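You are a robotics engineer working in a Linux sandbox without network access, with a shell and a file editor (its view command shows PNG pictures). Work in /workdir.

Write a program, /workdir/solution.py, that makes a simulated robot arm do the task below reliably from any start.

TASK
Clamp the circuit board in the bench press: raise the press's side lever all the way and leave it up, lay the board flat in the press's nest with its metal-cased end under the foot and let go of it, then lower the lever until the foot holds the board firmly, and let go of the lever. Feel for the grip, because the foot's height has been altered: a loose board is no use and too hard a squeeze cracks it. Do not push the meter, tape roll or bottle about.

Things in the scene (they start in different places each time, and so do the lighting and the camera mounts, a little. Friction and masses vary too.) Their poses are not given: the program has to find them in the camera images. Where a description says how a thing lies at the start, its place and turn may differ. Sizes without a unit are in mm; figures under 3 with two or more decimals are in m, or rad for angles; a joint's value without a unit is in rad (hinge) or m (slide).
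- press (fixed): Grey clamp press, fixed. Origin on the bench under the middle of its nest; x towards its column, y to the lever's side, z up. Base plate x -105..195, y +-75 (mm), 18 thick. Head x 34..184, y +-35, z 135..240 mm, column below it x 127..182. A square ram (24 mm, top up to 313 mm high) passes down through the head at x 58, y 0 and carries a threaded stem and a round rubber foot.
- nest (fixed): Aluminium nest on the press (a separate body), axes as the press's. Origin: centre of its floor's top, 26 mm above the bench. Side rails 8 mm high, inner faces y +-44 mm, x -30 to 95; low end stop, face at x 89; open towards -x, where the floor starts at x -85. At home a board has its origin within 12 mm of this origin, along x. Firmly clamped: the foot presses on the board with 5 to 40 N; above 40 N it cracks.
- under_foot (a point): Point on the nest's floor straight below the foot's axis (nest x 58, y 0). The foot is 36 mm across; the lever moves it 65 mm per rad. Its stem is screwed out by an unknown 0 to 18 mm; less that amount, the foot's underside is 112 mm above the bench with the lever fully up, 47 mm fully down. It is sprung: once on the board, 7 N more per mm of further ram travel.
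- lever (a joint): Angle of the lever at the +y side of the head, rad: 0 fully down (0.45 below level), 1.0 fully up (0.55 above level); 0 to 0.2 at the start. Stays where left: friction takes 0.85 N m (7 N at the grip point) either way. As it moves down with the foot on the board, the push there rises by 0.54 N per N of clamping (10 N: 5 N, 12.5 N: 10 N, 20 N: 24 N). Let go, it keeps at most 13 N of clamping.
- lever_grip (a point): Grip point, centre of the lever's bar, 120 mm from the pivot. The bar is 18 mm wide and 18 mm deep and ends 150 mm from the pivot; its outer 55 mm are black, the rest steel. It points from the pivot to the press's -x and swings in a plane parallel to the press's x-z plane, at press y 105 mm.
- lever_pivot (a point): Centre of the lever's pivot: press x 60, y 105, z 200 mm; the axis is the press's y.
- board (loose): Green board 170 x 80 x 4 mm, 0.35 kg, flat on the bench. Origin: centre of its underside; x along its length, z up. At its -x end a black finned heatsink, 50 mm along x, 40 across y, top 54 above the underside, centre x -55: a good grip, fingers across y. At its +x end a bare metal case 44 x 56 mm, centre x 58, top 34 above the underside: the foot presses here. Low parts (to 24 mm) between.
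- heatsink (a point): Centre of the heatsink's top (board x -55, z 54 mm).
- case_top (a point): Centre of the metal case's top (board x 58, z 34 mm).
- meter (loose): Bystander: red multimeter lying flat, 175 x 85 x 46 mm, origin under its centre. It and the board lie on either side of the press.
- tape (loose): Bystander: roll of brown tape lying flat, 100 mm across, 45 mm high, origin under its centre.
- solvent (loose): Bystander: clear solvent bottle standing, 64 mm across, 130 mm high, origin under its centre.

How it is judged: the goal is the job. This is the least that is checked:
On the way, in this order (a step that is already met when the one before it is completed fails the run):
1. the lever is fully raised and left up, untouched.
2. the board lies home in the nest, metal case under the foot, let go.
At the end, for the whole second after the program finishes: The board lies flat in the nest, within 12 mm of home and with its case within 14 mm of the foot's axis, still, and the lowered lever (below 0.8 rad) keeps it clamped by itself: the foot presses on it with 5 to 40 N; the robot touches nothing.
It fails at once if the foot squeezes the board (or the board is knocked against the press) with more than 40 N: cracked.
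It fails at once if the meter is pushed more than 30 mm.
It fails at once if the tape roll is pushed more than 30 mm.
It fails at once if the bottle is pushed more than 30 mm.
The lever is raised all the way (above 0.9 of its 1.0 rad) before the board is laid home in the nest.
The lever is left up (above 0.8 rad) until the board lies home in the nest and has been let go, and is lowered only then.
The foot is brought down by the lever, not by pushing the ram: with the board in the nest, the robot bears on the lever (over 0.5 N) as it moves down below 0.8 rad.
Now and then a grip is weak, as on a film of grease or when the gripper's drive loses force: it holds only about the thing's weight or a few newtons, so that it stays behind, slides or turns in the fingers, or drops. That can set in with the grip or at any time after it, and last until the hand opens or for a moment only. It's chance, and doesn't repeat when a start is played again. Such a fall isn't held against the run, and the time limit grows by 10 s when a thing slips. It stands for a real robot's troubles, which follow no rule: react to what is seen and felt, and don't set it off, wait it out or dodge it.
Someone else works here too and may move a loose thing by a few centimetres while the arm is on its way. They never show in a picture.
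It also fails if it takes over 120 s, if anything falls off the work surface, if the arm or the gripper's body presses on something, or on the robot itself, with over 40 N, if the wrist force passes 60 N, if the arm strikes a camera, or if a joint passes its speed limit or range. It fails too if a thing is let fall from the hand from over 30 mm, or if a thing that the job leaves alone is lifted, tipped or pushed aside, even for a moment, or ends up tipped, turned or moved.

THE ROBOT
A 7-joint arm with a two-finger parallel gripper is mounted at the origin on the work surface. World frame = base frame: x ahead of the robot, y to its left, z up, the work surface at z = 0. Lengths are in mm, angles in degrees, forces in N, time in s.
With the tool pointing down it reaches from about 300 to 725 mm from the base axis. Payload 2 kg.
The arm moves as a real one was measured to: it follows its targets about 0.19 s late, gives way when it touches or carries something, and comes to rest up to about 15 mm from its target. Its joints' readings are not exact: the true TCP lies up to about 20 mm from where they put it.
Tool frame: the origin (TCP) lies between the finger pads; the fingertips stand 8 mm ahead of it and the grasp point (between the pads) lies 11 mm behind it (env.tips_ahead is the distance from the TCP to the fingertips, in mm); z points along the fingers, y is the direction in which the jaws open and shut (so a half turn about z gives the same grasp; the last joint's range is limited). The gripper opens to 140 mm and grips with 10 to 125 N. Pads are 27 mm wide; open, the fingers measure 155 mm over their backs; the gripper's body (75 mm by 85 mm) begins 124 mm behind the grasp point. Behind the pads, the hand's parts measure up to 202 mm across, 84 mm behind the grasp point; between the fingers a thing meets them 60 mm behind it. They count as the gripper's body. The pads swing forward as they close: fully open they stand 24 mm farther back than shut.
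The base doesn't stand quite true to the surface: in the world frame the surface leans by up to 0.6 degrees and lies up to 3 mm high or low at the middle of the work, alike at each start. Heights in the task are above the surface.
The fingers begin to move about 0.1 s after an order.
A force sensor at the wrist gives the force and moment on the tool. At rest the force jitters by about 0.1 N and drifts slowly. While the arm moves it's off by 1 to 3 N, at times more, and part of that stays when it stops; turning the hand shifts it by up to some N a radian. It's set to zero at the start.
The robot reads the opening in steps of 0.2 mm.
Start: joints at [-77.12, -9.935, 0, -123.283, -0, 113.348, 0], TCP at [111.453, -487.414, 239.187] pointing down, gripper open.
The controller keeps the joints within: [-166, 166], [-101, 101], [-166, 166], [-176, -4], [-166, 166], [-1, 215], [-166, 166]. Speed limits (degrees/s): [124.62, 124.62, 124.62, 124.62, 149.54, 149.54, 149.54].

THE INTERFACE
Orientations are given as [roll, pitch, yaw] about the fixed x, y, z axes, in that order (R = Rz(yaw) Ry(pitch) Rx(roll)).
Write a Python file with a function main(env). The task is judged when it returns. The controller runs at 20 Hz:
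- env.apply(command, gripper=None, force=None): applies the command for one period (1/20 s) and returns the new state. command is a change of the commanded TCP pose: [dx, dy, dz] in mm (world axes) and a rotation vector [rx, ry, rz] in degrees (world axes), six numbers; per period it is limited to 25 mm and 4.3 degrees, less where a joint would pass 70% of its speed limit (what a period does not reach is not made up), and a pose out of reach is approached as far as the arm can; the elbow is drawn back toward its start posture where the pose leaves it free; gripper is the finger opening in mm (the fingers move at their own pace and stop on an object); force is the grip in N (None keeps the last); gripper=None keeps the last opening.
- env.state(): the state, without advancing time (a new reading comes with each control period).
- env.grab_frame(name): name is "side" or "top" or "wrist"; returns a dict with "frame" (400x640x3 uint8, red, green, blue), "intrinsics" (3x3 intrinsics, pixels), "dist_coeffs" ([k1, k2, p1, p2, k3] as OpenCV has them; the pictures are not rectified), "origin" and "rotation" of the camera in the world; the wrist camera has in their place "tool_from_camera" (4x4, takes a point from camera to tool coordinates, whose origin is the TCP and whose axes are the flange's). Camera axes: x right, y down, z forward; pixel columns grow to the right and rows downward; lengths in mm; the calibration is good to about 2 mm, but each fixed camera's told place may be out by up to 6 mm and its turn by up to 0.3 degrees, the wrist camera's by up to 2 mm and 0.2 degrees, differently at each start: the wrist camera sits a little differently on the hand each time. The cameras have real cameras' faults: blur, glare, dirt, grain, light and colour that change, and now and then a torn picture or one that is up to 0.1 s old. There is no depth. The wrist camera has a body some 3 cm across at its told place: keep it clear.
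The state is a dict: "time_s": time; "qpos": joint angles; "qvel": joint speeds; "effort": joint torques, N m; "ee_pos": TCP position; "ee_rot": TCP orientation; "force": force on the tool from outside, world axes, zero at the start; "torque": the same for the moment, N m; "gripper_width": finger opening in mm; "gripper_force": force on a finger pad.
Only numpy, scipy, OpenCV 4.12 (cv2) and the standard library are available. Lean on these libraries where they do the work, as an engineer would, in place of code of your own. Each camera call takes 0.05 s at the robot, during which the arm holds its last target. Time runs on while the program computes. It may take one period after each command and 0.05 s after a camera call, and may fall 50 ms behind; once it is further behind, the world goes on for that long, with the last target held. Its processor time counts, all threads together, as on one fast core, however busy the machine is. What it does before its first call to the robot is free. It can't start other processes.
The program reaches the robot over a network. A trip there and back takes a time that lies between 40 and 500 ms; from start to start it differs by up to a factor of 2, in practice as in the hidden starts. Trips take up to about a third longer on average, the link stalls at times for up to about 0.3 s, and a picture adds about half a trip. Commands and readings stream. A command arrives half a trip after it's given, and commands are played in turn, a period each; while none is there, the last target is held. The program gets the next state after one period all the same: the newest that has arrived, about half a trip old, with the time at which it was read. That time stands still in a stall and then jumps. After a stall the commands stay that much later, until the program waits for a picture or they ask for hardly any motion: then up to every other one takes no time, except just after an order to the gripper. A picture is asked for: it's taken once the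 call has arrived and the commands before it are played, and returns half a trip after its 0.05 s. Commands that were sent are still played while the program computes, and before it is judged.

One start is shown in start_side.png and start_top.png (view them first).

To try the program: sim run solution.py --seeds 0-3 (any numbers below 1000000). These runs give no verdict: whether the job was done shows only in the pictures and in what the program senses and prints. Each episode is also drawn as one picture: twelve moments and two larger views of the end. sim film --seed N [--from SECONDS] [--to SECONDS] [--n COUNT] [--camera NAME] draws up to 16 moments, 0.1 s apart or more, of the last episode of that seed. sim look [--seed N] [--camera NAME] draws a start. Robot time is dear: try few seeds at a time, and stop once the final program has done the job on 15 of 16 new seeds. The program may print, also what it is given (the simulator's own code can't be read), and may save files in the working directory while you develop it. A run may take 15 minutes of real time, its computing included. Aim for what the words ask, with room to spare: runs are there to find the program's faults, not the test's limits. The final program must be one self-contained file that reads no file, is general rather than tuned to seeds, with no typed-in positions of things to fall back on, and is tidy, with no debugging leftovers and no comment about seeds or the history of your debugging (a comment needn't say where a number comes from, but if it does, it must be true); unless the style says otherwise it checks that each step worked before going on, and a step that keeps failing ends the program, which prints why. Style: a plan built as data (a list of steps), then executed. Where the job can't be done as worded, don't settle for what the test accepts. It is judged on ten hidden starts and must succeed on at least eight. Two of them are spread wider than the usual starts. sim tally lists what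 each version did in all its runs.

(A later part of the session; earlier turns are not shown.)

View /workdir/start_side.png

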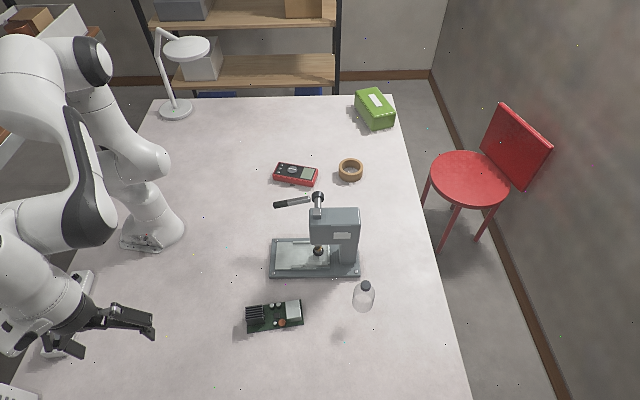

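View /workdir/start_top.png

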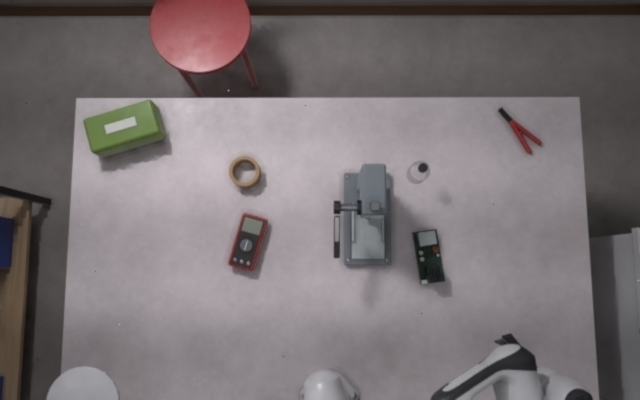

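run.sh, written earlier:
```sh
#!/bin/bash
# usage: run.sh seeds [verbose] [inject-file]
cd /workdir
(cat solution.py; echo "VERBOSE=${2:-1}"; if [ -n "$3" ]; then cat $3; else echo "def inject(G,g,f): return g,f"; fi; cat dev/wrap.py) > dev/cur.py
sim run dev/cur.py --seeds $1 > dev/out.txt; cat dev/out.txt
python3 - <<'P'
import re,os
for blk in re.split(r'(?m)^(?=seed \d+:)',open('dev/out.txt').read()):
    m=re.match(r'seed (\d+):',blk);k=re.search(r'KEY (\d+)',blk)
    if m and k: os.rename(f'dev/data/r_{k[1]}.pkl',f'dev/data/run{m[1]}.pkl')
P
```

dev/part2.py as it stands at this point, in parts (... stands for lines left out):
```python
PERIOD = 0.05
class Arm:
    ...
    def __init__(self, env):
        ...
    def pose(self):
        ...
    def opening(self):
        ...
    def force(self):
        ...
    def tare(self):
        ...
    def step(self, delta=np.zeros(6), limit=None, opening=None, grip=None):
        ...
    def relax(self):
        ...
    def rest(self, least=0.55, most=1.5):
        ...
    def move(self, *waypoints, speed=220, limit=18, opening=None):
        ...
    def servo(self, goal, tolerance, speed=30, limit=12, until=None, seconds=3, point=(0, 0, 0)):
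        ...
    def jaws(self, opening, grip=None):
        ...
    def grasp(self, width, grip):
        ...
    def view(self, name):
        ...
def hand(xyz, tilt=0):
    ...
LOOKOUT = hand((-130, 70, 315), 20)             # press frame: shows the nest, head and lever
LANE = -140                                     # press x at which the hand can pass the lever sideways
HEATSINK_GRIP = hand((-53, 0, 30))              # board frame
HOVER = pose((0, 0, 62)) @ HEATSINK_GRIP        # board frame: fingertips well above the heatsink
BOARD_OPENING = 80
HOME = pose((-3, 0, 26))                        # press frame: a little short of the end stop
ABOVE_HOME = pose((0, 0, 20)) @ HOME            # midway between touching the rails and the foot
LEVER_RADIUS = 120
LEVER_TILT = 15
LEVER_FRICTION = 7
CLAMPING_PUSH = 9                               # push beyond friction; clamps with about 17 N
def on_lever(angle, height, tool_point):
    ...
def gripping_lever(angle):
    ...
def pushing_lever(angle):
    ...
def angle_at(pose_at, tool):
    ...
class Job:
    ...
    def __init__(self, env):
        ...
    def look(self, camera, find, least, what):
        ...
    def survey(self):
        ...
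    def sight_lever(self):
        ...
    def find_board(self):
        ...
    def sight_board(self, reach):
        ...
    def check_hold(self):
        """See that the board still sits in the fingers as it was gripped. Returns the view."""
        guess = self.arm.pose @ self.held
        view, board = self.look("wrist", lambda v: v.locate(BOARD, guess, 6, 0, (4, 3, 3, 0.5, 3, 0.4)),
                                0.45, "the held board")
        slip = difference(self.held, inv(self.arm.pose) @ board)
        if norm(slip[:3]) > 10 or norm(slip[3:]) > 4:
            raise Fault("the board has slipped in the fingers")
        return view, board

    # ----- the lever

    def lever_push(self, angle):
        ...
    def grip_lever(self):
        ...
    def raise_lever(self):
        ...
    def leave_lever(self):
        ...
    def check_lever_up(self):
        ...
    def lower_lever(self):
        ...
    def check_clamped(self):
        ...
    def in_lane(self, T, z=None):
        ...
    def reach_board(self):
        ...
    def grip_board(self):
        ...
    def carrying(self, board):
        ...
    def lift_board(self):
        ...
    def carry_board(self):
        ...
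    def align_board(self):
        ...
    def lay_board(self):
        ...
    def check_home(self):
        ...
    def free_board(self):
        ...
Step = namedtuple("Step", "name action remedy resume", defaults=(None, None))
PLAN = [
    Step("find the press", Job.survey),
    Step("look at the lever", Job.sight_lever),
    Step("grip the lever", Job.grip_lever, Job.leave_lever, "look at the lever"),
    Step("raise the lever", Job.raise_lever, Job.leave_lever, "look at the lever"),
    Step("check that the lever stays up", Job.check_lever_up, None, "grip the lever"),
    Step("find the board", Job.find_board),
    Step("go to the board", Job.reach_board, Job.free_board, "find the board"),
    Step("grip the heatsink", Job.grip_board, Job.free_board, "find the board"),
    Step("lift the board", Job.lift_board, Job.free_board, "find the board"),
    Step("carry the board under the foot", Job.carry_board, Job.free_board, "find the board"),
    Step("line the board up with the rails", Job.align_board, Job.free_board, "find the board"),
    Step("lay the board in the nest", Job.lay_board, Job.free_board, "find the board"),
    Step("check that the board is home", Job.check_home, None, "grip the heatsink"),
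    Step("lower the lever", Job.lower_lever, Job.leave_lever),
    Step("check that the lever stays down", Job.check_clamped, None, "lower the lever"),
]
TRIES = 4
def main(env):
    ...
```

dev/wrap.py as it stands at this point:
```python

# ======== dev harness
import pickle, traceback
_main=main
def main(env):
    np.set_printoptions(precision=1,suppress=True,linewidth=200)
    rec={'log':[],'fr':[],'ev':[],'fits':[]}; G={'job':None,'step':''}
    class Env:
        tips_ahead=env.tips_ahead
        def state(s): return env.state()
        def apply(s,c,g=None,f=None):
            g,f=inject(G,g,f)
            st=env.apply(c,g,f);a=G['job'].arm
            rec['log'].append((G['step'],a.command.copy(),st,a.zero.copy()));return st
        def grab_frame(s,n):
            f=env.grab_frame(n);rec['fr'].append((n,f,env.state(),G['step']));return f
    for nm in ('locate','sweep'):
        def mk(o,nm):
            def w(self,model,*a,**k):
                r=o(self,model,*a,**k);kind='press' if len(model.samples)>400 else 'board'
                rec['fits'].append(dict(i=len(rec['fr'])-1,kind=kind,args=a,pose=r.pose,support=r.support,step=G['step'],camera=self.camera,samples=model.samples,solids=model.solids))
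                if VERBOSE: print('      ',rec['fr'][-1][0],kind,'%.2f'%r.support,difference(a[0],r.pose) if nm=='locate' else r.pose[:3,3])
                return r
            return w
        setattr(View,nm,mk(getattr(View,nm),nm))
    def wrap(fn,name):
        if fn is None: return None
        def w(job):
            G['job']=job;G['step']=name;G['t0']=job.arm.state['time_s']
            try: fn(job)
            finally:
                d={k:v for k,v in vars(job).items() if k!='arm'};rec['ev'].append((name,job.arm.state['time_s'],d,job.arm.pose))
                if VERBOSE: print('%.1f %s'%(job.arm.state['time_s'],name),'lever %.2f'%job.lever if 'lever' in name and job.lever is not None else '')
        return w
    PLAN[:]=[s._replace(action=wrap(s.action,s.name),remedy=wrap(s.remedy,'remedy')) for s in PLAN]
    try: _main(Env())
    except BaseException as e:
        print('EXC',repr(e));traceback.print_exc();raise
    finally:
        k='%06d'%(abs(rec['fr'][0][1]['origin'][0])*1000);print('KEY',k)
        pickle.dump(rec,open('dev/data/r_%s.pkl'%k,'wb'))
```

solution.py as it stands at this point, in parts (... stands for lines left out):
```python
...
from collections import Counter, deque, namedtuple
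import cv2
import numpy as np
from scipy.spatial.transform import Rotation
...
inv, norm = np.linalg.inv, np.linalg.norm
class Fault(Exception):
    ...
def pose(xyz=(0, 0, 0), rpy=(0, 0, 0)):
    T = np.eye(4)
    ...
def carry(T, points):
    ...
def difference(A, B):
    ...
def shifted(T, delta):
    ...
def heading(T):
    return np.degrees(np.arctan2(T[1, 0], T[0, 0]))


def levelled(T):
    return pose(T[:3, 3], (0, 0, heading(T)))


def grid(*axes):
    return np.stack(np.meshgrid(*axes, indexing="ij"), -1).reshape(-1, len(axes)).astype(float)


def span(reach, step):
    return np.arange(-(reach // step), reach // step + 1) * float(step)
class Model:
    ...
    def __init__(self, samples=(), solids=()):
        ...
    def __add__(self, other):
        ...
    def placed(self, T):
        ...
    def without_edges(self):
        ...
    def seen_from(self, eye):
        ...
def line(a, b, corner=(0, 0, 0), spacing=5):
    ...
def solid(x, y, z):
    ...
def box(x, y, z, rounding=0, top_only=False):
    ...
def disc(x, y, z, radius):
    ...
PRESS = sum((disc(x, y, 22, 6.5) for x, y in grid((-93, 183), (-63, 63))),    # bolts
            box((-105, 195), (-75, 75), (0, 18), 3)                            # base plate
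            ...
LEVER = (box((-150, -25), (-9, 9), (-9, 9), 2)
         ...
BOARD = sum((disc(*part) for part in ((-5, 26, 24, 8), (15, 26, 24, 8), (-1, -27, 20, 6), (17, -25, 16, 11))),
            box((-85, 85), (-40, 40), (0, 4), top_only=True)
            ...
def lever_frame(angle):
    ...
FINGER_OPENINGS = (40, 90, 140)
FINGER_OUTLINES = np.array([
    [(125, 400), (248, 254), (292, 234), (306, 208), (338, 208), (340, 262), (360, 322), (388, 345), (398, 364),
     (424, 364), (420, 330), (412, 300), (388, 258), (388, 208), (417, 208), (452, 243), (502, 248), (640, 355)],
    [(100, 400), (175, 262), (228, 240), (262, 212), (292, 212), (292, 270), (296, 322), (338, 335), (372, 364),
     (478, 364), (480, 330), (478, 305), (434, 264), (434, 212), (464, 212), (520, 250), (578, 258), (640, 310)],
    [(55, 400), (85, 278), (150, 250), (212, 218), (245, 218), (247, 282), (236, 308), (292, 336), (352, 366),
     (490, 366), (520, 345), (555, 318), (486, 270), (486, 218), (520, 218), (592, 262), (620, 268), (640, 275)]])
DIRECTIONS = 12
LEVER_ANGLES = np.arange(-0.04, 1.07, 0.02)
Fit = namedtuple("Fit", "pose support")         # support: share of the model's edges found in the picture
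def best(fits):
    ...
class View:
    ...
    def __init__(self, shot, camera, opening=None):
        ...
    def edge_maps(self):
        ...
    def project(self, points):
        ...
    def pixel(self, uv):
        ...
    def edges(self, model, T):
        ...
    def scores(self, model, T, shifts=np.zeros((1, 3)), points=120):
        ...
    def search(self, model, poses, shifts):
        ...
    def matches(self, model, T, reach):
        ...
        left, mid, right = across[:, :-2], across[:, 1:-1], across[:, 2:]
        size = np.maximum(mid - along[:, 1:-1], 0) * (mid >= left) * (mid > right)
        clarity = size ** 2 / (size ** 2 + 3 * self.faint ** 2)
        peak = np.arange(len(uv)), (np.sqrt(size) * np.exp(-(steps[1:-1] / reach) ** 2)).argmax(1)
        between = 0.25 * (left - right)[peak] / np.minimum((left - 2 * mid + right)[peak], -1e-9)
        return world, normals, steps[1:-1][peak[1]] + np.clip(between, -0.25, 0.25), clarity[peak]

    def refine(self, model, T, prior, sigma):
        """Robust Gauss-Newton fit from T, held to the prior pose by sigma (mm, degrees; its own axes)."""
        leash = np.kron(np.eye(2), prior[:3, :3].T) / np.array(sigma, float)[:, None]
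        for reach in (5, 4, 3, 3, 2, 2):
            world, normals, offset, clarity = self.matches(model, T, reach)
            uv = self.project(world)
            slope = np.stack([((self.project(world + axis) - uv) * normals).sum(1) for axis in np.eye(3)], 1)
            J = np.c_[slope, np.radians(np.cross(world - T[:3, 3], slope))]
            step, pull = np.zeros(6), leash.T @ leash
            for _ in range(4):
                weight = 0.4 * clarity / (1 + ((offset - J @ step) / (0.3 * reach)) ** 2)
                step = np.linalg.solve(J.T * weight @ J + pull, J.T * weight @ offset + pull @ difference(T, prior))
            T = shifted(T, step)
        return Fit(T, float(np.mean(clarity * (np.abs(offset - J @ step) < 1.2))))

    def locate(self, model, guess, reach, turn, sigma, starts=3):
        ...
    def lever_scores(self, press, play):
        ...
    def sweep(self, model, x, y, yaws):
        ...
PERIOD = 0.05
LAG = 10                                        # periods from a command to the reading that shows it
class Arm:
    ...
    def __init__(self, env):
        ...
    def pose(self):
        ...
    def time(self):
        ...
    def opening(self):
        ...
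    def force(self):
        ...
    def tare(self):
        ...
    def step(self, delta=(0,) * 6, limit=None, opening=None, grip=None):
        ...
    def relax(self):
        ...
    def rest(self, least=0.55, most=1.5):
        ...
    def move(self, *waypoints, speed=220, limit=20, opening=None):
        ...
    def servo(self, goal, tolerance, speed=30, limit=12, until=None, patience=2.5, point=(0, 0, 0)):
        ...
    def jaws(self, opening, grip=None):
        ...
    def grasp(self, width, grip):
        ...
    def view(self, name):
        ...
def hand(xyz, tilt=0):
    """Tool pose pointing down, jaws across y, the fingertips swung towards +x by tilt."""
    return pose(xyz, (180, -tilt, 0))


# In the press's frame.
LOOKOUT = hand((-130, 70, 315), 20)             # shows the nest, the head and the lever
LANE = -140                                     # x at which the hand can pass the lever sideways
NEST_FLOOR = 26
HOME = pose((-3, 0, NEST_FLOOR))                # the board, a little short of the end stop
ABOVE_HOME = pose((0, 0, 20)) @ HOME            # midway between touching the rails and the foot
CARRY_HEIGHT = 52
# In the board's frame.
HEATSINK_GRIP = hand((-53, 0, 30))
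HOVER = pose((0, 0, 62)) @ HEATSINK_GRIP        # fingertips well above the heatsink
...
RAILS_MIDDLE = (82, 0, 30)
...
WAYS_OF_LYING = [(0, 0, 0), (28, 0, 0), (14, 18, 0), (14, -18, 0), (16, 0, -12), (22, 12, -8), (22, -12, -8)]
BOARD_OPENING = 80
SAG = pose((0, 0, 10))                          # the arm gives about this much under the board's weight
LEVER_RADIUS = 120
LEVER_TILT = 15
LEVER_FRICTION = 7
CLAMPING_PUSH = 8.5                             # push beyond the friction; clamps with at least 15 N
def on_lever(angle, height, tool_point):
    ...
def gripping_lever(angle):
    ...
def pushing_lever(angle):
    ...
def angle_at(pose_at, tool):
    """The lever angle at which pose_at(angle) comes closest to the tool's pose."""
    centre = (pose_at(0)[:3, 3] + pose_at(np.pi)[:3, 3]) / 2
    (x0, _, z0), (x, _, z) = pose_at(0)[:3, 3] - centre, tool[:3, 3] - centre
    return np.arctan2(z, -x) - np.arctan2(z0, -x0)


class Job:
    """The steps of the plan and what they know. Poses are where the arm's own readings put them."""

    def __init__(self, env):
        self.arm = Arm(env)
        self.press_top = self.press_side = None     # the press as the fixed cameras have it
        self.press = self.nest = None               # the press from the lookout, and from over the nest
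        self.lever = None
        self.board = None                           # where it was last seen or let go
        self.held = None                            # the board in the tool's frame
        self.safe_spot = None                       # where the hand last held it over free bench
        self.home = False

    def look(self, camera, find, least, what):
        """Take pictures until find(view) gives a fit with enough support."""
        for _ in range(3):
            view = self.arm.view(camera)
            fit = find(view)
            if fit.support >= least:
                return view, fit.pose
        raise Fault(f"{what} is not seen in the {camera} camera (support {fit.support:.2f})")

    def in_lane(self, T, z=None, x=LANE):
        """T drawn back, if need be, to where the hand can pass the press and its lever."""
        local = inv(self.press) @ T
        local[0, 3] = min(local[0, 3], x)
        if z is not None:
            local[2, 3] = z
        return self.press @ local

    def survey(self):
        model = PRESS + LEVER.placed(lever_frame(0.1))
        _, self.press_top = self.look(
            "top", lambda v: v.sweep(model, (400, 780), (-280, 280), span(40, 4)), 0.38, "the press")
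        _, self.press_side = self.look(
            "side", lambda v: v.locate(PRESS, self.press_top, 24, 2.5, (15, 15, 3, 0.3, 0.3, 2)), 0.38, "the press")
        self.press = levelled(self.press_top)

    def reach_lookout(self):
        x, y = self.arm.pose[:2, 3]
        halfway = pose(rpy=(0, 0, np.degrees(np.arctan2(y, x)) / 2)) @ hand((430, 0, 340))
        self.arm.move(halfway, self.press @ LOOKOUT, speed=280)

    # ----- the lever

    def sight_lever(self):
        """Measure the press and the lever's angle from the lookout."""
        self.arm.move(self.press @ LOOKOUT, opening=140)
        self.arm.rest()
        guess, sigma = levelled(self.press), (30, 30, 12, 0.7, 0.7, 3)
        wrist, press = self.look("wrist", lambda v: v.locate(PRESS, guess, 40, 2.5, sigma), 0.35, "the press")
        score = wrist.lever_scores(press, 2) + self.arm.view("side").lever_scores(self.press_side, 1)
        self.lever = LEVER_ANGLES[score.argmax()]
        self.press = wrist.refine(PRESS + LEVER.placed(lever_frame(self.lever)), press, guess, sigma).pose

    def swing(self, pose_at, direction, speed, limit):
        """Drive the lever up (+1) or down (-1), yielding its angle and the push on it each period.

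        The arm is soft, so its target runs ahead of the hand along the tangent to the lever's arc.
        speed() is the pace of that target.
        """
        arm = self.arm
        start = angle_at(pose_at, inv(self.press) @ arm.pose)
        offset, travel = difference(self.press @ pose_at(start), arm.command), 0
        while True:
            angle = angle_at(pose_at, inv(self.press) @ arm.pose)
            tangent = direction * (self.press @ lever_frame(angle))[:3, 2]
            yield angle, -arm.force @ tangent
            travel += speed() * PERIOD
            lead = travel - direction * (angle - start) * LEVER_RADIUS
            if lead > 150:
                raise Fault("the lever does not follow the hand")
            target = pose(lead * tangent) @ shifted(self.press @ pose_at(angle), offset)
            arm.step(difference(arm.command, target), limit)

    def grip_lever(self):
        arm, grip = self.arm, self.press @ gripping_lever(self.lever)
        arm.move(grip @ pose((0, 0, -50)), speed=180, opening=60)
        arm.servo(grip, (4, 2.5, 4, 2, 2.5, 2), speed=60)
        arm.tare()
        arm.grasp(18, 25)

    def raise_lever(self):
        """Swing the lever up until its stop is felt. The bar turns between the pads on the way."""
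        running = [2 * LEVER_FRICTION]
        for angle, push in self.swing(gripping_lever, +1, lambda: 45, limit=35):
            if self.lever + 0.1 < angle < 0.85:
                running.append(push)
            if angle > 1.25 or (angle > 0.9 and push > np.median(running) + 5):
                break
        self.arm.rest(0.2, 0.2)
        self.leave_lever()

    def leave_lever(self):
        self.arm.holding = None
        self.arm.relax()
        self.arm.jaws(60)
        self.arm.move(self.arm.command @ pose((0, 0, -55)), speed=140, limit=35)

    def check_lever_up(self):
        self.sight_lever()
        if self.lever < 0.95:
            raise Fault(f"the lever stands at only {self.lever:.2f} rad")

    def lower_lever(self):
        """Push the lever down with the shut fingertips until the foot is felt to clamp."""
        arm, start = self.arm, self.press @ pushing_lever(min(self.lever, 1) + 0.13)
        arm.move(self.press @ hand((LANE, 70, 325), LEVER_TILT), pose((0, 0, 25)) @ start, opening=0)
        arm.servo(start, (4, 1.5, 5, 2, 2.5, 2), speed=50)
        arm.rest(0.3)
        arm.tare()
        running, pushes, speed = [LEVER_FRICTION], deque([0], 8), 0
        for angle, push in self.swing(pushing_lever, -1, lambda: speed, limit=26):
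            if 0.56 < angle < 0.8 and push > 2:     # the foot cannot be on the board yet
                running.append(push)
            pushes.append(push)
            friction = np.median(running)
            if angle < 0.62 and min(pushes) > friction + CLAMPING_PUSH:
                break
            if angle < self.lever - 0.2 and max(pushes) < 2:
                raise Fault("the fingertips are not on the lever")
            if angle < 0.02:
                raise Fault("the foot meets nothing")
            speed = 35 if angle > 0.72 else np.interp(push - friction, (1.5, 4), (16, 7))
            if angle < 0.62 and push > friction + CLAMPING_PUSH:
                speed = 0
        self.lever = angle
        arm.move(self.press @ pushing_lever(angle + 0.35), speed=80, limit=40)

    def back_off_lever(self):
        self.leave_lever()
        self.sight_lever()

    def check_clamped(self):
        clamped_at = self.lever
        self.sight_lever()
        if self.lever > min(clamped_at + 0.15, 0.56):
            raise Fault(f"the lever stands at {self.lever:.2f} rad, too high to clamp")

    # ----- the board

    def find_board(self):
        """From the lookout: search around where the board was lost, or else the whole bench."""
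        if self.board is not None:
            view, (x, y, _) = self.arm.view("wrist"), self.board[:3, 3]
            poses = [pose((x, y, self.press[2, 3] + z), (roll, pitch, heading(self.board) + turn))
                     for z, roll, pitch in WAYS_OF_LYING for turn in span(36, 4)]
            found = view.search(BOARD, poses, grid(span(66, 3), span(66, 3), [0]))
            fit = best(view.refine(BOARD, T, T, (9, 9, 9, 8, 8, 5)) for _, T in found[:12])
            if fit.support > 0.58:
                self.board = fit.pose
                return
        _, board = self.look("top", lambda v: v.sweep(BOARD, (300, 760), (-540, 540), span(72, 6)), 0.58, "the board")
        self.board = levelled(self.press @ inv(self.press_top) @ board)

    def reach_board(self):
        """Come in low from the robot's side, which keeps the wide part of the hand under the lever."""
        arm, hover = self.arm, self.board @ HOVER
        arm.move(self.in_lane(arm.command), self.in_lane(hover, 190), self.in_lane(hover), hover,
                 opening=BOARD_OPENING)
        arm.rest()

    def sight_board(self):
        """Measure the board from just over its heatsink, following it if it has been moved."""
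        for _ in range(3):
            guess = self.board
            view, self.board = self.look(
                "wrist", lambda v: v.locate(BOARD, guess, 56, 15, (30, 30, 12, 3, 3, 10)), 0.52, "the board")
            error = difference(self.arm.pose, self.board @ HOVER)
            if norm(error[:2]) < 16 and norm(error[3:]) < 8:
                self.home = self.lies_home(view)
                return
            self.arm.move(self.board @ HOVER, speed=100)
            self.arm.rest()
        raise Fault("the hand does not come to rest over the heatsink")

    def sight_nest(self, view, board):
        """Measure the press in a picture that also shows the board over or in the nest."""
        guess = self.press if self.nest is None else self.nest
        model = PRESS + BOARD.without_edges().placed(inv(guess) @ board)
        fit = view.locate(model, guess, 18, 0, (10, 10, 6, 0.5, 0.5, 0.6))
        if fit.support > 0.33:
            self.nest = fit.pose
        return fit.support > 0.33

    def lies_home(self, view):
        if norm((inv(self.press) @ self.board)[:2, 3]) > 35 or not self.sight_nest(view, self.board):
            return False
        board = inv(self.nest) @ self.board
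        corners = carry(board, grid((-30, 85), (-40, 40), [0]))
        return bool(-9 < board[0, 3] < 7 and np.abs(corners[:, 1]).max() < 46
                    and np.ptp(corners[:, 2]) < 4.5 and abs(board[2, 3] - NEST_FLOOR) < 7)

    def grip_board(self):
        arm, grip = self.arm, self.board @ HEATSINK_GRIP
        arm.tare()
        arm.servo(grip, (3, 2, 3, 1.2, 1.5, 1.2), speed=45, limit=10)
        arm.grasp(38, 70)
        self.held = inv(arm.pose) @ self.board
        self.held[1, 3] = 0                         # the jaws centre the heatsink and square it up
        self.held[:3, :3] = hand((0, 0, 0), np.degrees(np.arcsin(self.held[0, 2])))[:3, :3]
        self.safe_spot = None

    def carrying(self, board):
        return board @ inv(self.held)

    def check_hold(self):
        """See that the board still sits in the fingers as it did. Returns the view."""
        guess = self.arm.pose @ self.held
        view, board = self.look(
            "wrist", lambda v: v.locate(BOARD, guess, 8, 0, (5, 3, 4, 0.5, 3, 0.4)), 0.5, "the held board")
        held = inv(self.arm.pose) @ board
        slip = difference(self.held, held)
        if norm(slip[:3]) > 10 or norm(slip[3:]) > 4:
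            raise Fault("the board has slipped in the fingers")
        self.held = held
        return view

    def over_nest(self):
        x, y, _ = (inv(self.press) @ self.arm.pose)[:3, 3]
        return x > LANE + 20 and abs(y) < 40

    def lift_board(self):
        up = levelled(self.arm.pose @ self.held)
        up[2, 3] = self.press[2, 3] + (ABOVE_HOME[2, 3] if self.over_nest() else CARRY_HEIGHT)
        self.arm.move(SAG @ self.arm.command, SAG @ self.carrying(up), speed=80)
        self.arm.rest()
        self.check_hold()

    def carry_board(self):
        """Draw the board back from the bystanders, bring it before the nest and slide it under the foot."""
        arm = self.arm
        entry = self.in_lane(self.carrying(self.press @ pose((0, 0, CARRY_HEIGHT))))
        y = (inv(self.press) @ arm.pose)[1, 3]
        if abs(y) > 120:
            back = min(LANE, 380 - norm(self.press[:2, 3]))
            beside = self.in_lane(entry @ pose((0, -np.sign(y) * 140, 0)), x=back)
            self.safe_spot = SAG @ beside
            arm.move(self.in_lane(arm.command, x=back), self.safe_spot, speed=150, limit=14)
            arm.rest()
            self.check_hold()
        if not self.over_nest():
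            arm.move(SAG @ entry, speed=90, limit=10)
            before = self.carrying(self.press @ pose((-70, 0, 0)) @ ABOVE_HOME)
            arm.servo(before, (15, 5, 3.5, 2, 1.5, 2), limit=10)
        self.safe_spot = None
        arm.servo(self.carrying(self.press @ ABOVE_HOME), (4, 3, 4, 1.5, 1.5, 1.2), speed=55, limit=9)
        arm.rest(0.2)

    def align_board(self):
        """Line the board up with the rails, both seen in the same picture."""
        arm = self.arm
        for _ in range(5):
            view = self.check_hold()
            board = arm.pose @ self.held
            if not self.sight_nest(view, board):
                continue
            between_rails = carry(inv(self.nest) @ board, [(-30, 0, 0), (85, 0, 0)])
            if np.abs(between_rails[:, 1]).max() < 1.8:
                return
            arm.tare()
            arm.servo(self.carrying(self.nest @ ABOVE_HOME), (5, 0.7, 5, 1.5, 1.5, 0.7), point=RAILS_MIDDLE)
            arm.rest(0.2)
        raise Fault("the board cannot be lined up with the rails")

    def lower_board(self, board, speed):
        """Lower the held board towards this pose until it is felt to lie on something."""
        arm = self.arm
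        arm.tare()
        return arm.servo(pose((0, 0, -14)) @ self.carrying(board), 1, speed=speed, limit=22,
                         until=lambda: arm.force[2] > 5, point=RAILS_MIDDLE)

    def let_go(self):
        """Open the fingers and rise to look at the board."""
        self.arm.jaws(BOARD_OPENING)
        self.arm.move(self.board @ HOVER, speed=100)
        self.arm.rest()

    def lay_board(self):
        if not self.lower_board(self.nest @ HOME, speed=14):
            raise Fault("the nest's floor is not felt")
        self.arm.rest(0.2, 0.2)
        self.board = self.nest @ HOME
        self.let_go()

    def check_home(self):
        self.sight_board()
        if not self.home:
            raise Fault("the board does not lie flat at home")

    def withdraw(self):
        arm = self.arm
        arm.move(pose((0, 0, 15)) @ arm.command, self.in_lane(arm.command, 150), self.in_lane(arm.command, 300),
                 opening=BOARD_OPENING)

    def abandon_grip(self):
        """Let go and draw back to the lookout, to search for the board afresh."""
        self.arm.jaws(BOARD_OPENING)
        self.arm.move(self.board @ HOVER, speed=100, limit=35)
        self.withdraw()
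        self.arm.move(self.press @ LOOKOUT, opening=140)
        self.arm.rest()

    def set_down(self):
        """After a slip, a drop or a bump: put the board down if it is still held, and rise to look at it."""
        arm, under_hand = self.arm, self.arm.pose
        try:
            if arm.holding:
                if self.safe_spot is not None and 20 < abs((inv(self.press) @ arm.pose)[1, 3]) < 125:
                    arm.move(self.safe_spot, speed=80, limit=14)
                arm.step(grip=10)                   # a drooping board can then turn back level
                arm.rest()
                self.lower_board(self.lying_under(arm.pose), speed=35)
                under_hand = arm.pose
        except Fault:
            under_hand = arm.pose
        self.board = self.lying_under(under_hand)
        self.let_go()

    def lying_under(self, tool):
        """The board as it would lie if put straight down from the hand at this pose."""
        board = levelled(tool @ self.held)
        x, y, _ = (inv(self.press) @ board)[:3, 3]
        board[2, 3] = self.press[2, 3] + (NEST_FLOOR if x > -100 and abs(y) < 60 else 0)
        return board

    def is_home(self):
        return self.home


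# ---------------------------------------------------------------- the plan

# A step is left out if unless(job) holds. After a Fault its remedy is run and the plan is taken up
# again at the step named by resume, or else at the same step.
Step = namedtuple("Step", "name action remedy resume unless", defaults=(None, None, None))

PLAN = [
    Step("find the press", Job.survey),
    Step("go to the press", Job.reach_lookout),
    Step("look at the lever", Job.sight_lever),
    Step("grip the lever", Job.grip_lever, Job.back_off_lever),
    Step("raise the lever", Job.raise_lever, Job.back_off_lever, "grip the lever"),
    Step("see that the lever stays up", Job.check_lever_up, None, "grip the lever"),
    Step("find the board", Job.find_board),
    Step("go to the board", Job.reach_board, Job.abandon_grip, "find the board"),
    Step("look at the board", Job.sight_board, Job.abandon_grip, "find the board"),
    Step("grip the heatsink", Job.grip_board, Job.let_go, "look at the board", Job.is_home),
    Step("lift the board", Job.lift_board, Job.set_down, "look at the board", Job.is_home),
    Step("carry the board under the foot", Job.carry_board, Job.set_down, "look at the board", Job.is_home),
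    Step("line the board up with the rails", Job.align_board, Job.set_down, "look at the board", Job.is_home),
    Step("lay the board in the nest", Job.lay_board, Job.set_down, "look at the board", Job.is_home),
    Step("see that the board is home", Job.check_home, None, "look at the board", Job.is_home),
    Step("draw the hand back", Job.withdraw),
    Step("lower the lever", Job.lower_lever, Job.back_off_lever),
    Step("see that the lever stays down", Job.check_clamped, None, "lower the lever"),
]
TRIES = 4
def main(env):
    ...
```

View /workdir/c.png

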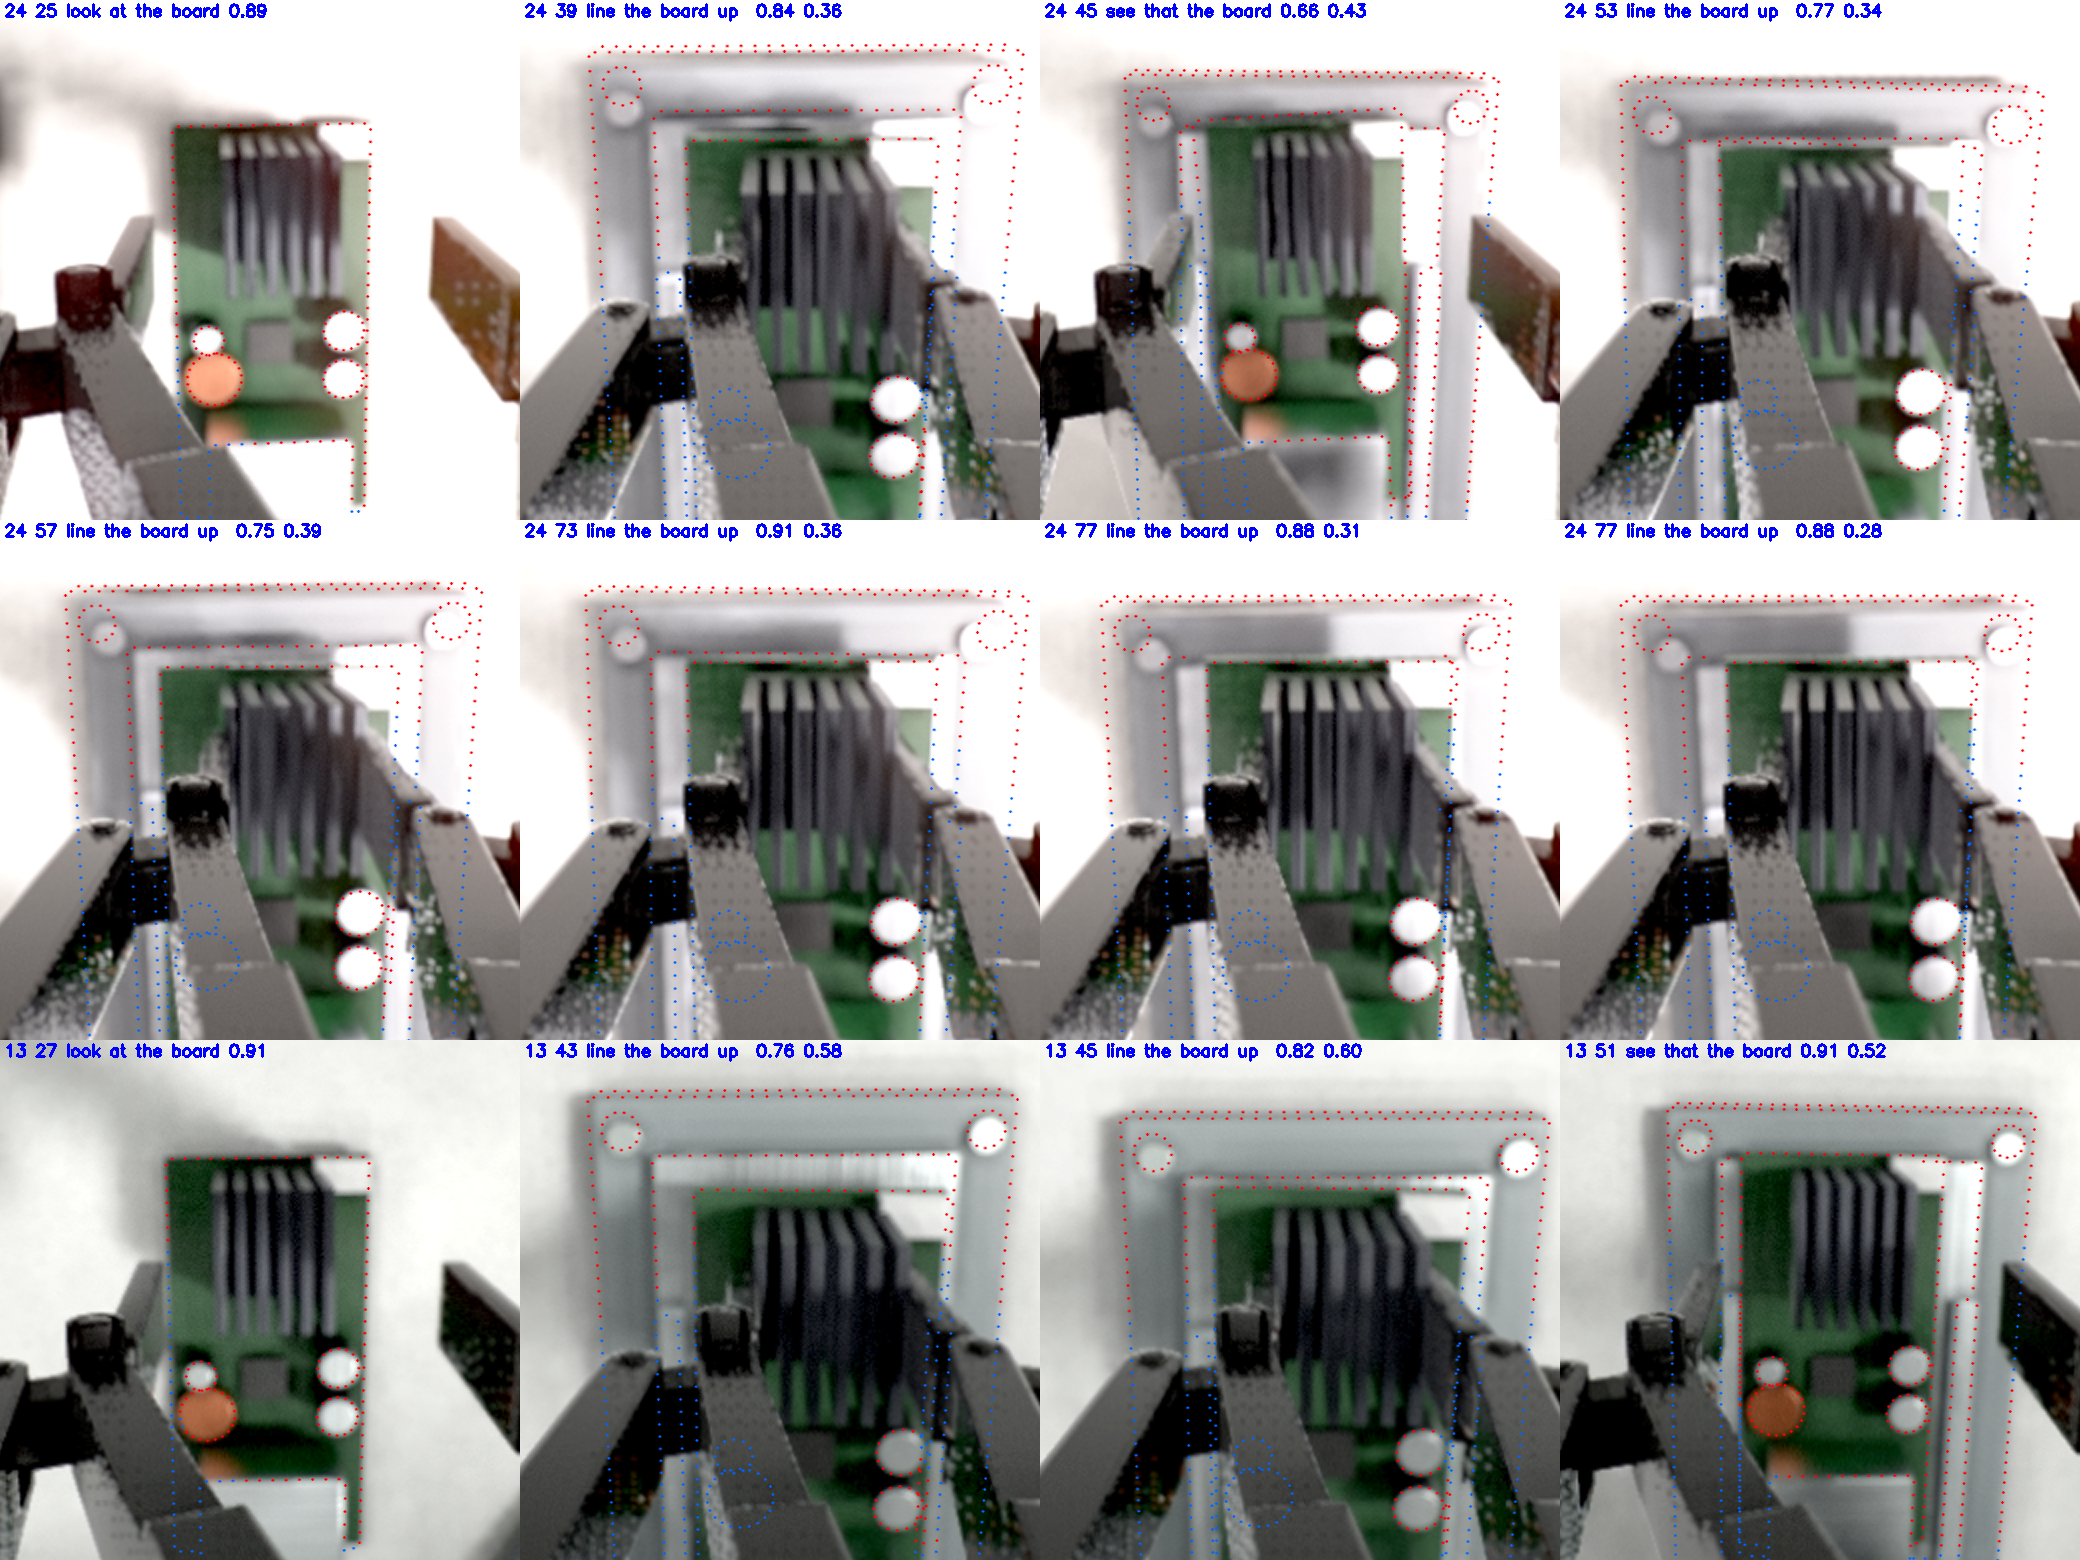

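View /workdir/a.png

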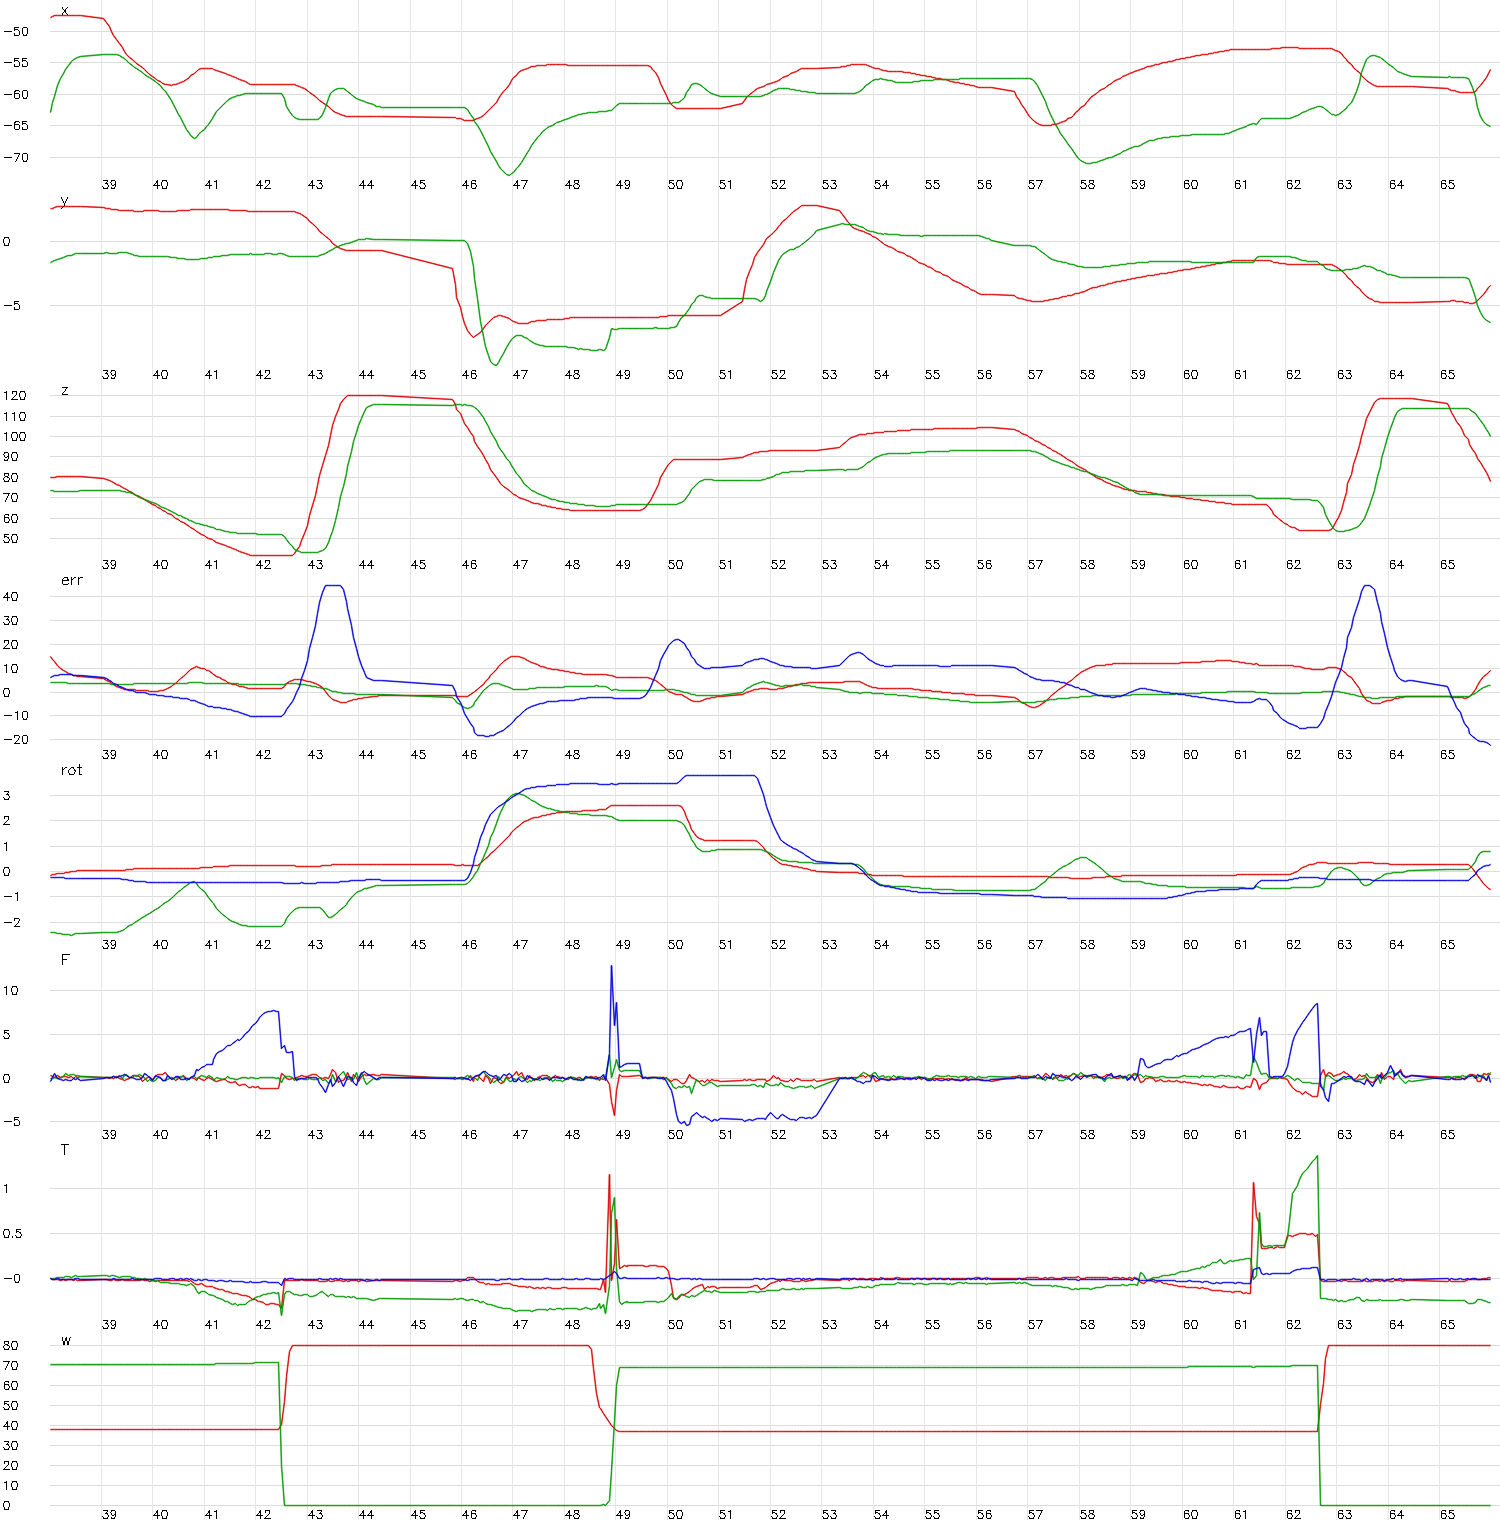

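```bash
cd /workdir; cat > dev/ed.py <<'E'
s=open('solution.py').read()
def rep(a,b,n=1):
    global s
    assert s.count(a)==n,(a,s.count(a)); s=s.replace(a,b)
def between(a,b,new):
    global s
    i=s.index(a);j=s.index(b,i); s=s[:i]+new+s[j:]
def save(): open('solution.py','w').write(s)
E
python3 - <<'E'
exec(open('dev/ed.py').read())
rep("def refine(self, model, T, prior, sigma):","def refine(self, model, T, prior, sigma, reaches=(5, 4, 3, 3, 2, 2)):")
rep("for reach in (5, 4, 3, 3, 2, 2):","for reach in reaches:")
rep("weight = 0.4 * clarity","weight = 0.15 * clarity")
rep("def grid(*axes):",'''def tilt_of(T):
    return np.degrees(np.arccos(np.clip(T[2, 2], -1, 1)))


def grid(*axes):''')
rep("LANE = -140 ","NEST_VIEW = hand((-50, -15, 100))               # shows both rails; the open hand clears the lever\nLANE = -140 ")
rep("self.held = None                            # the board in the tool's frame","self.gripped = self.held = None             # the board in the tool's frame: at first, and now")
between("    def reach_board(","    def grip_board(",'''    def sight_nest(self):
        """Measure the nest with the hand empty, from nearly where the board will be laid."""
        arm, spot = self.arm, self.press @ NEST_VIEW
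        arm.move(self.in_lane(arm.command), self.in_lane(spot, 130), spot, opening=140)
        arm.rest(0.8)
        _, self.nest = self.look(
            "wrist", lambda v: v.locate(PRESS, self.press, 14, 0, (7, 7, 5, 0.5, 0.5, 0.7)), 0.35, "the nest")

    def reach_board(self):
        """Come in low from the robot's side, which keeps the wide part of the hand under the lever."""
        arm, hover = self.arm, self.board @ HOVER
        arm.move(self.in_lane(arm.command), self.in_lane(hover, 130), self.in_lane(hover), hover,
                 opening=BOARD_OPENING)
        arm.rest()

    def fit_lying_board(self, view):
        """The board is taken to lie flat unless it fits clearly better tilted."""
        free = view.locate(BOARD, self.board, 56, 15, (30, 30, 12, 6, 6, 10))
        level = levelled(free.pose)
        if tilt_of(self.board) < 4:
            level[2, 3] = self.board[2, 3]
        flat = best(view.refine(BOARD, T, level, (30, 30, 6, 0.6, 0.6, 10)) for T in (free.pose, level))
        return free if tilt_of(free.pose) > 4 and free.support > flat.support + 0.08 else flat

    def sight_board(self):
        """Measure the board from just over its heatsink, following it if it has been moved."""
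        for _ in range(3):
            view, self.board = self.look("wrist", self.fit_lying_board, 0.52, "the board")
            error = difference(self.arm.pose, self.board @ HOVER)
            if norm(error[:2]) < 16 and norm(error[3:]) < 8:
                self.home = self.lies_home(view)
                return
            self.arm.move(self.board @ HOVER, speed=100)
            self.arm.rest()
        raise Fault("the hand does not come to rest over the heatsink")

    def nest_beside(self, view, board):
        """The nest in a picture that the board half fills: the earlier measurement, trimmed if it shows well."""
        model = PRESS + BOARD.without_edges().placed(inv(self.nest) @ board)
        fit = view.refine(model, self.nest, self.nest, (1.5, 1, 1.5, 0.15, 0.15, 0.2), reaches=(3, 2, 2))
        return fit.pose if fit.support > 0.45 else self.nest

    def lies_home(self, view):
        if norm((inv(self.nest) @ self.board)[:2, 3]) > 35:
            return False
        board = inv(self.nest_beside(view, self.board)) @ self.board
        return bool(-9 < board[0, 3] < 6 and off_centre(board) < 3.8 and tilt_of(board) < 3)

''')
rep("class Job:",'''def off_centre(board):
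    """How far a board at this pose in the press's frame strays from the middle of the rails."""
    return np.abs(carry(board, [(-30, 0, 0), (85, 0, 0)])[:, 1]).max()


class Job:''')
rep("        self.safe_spot = None\n\n    def carrying","        self.gripped, self.safe_spot = self.held, None\n\n    def carrying")
between('        """See that the board still sits','    def over_nest','''        """See that the board still sits in the fingers as it was gripped. Returns the view."""
        guess = self.arm.pose @ self.gripped
        view, board = self.look(
            "wrist", lambda v: v.locate(BOARD, guess, 8, 0, (4, 3, 2, 0.3, 1.5, 0.3)), 0.5, "the held board")
        held = inv(self.arm.pose) @ board
        slip = difference(self.gripped, held)
        if norm(slip[:3]) > 10 or norm(slip[3:]) > 4:
            raise Fault("the board has slipped in the fingers")
        self.held = held
        return view

''')
rep("up[2, 3] = self.press[2, 3] + (","up[2, 3] = self.nest[2, 3] + (")
rep("self.carrying(self.press @ pose((0, 0, CARRY_HEIGHT)))","self.carrying(self.nest @ pose((0, 0, CARRY_HEIGHT)))")
rep("self.carrying(self.press @ pose((-70, 0, 0)) @ ABOVE_HOME)","self.carrying(self.nest @ pose((-70, 0, 0)) @ ABOVE_HOME)")
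rep("self.carrying(self.press @ ABOVE_HOME), (4, 3, 4, 1.5, 1.5, 1.2), speed=55, limit=9)","self.carrying(self.nest @ ABOVE_HOME), (4, 1, 4, 1.5, 1.5, 0.8), speed=55, limit=9, point=RAILS_MIDDLE)")
between("    def align_board(","    def let_go(",'''    def align_board(self):
        """Line the board up with the rails, both seen in the same picture, and note where to lay it."""
        arm = self.arm
        for _ in range(4):
            view = self.check_hold()
            nest = self.nest_beside(view, arm.pose @ self.held)
            if off_centre(inv(nest) @ arm.pose @ self.held) < 1.8:
                self.board = nest @ HOME
                return
            arm.tare()
            arm.servo(self.carrying(nest @ ABOVE_HOME), (5, 0.7, 5, 1.5, 1.5, 0.7), point=RAILS_MIDDLE)
            arm.rest(0.2)
        raise Fault("the board cannot be lined up with the rails")

    def lower_board(self, board, speed):
        """Lower the held board towards this pose until it is felt to lie on something, and ease off."""
        arm = self.arm
        arm.tare()
        felt = arm.servo(pose((0, 0, -25)) @ self.carrying(board), 1, speed=speed, limit=22,
                         until=lambda: arm.force[2] > 4.5, point=RAILS_MIDDLE)
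        arm.step((0, 0, 0.3 * speed, 0, 0, 0))
        return felt

''')
between("    def lay_board(","    def check_home(",'''    def lay_board(self):
        if not self.lower_board(self.board, speed=13):
            raise Fault("the nest's floor is not felt")
        self.let_go()

''')
rep("board[2, 3] = self.press[2, 3] + (NEST","board[2, 3] = self.nest[2, 3] + (NEST")
rep('''    Step("find the board", Job.find_board),
''','''    Step("find the board", Job.find_board),
    Step("look at the nest", Job.sight_nest, unless=Job.knows_nest),
''')
rep('''    def is_home(self):''','''    def knows_nest(self):
        return self.nest is not None

    def is_home(self):''')
save()
E
sed -i 's/except BaseException as e:/except BaseException as e:/; s/;traceback.print_exc();raise/;raise/' dev/wrap.py
python3 - <<'E'
s=open('/workdir/dev/wrap.py').read()
s=s.replace("    def wrap(fn,name):","""    def mkj(o,kind):
        def w(self,view,*a):
            r=o(self,view,*a);T,sup=(r.pose,r.support) if kind=='board' else (r,1)
            m=BOARD if kind=='board' else PRESS+BOARD.without_edges().placed(inv(T)@a[0])
            if kind=='board': rec['fits'].pop()
            rec['fits'].append(dict(i=len(rec['fr'])-1,kind=kind,args=a,pose=T,support=sup,step=G['step'],camera=view.camera,samples=m.samples,solids=m.solids))
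            if VERBOSE: print('       final',kind,'%.2f'%sup,difference(self.board if kind=='board' else self.nest,T))
            return r
        return w
    Job.fit_lying_board=mkj(Job.fit_lying_board,'board');Job.nest_beside=mkj(Job.nest_beside,'press')
    def wrap(fn,name):""")
open('/workdir/dev/wrap.py','w').write(s)
E
dev/run.sh 24; dev/run.sh 8-9 0; python3 dev/sum.py 24 8 9
```

```text
seed 24: ran (63.88 s, 3.29 s of it while the program computed)
  peaks (forces smoothed over 0.04 s; joint_speed as a share of its limit): {'wrist_N': 23.74, 'joint_speed': 0.44}; upsets: ['board was moved 35 mm at 7.4 s']
  printed:
           top press 0.75 [540.5  40.1   0. ]
           side press 0.75 [  5.5 -14.4  -1.   -0.1  -0.    0.5]
    1.4 find the press 
    4.4 go to the press 
           wrist press 0.70 [ 14.5 -18.5  12.   -0.2  -0.2  -0.7]
    6.2 look at the lever lever 0.14
    10.4 grip the lever lever 0.14
    16.4 raise the lever lever 0.14
           wrist press 0.63 [ 0.8 -0.4  0.2 -0.6 -0.3 -0.2]
    18.9 see that the lever stays up lever 1.00
           top board 0.87 [539.1 229.7  -0. ]
    19.3 find the board 
           wrist press 0.48 [-2.6 -1.3 -3.8 -0.  -0.1  0.1]
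    24.2 look at the nest 
    27.2 go to the board 
           wrist board 0.89 [ 0.8  0.5  0.  -1.9 -3.8 -0.3]
           final board 0.89 [ 0.8  0.5  0.  -1.9 -3.8 -0.3]
    27.6 look at the board 
    31.5 grip the heatsink 
           wrist board 0.89 [-0.1  0.6  0.2 -0.   0.2  0. ]
    33.7 lift the board 
           wrist board 0.90 [ 0.4  0.8  0.5 -0.   0.2  0. ]
    41.4 carry the board under the foot 
           wrist board 0.78 [ 0.3  0.8  0.4 -0.   0.2  0. ]
           final press 1.00 [0. 0. 0. 0. 0. 0.]
    41.8 line the board up with the rails 
    46.6 lay the board in the nest 
           wrist board 0.71 [ 5.9 -1.8  0.8 -1.8 -1.3  1.8]
           final board 0.72 [ 5.5 -1.3  0.5  0.5  0.5  3.1]
           final press 1.00 [0. 0. 0. 0. 0. 0.]
    47.0 see that the board is home 
    48.8 draw the hand back 
    59.8 lower the lever lever 0.37
           wrist press 0.64 [-1.5  1.4  2.1 -0.4 -0.1 -0.3]
    62.4 see that the lever stays down lever 0.32
    The board is clamped, after 62 s.
    KEY 376172
seed 24 drawn, picture: /workdir/pics/film_39_24.png
1 run
seed 8: ran (83.28 s, 4.01 s of it while the program computed)
  peaks (forces smoothed over 0.04 s; joint_speed as a share of its limit): {'wrist_N': 25.09, 'joint_speed': 0.4}; upsets: ['board was moved 16 mm at 27.7 s']
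  printed:
    52 s: could not see that the board is home: the board does not lie flat at home.
    The board is clamped, after 82 s.
    KEY 386113
seed 9: ran (68.78 s, 3.33 s of it while the program computed)
  peaks (forces smoothed over 0.04 s; joint_speed as a share of its limit): {'wrist_N': 23.6, 'joint_speed': 0.36}; upsets: ['board was moved 22 mm at 26.2 s']
  printed:
    The board is clamped, after 67 s.
    KEY 364536
seed 8 drawn, picture: /workdir/pics/film_41_8.png
seed 9 drawn, picture: /workdir/pics/film_41_9.png
2 run
24: T 62 up [1.0] al [-0.4 -0.4] nest-press [-2.6 -1.3 -3.8 -0.  -0.1  0.1] land [2.5 0.3 2.1] home [ 2.5 -1.2  0.4  0.5  0.4  3.1] ymax 43.3 ptp 1.6 fric 4.6 clamp 20 ang 0.37/0.32  {'tp': 0.75, 'sp': 0.75, 'wp': 0.48, 'tb': 0.87, 'wb': 0.72} q4 -152
8: T 82 up [0.98] al [-1.3 -1.6] nest-press [-1.2 -1.8 -3.3  0.  -0.1  0.1] land [-2.5 -0.1  0.1] home [-2.  -1.1 -1.2 -0.2  0.4  0.5] ymax 41.3 ptp 1.1 fric 5.1 clamp 19 ang 0.24/0.24  {'tp': 0.76, 'sp': 0.69, 'wp': 0.62, 'tb': 0.83, 'wb': 0.73} q4 -159
9: T 67 up [1.0] al [-0.3 -0.1] nest-press [ 0.3  2.5 -1.  -0.2  0.   0.4] land [-1.  -0.7 -1.2] home [-2.1 -3.3 -1.2  0.1  0.3 -0.2] ymax 43.6 ptp 0.8 fric 5.1 clamp 20 ang 0.34/0.38  {'tp': 0.61, 'sp': 0.74, 'wp': 0.6, 'tb': 0.87, 'wb': 0.7} q4 -164
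```

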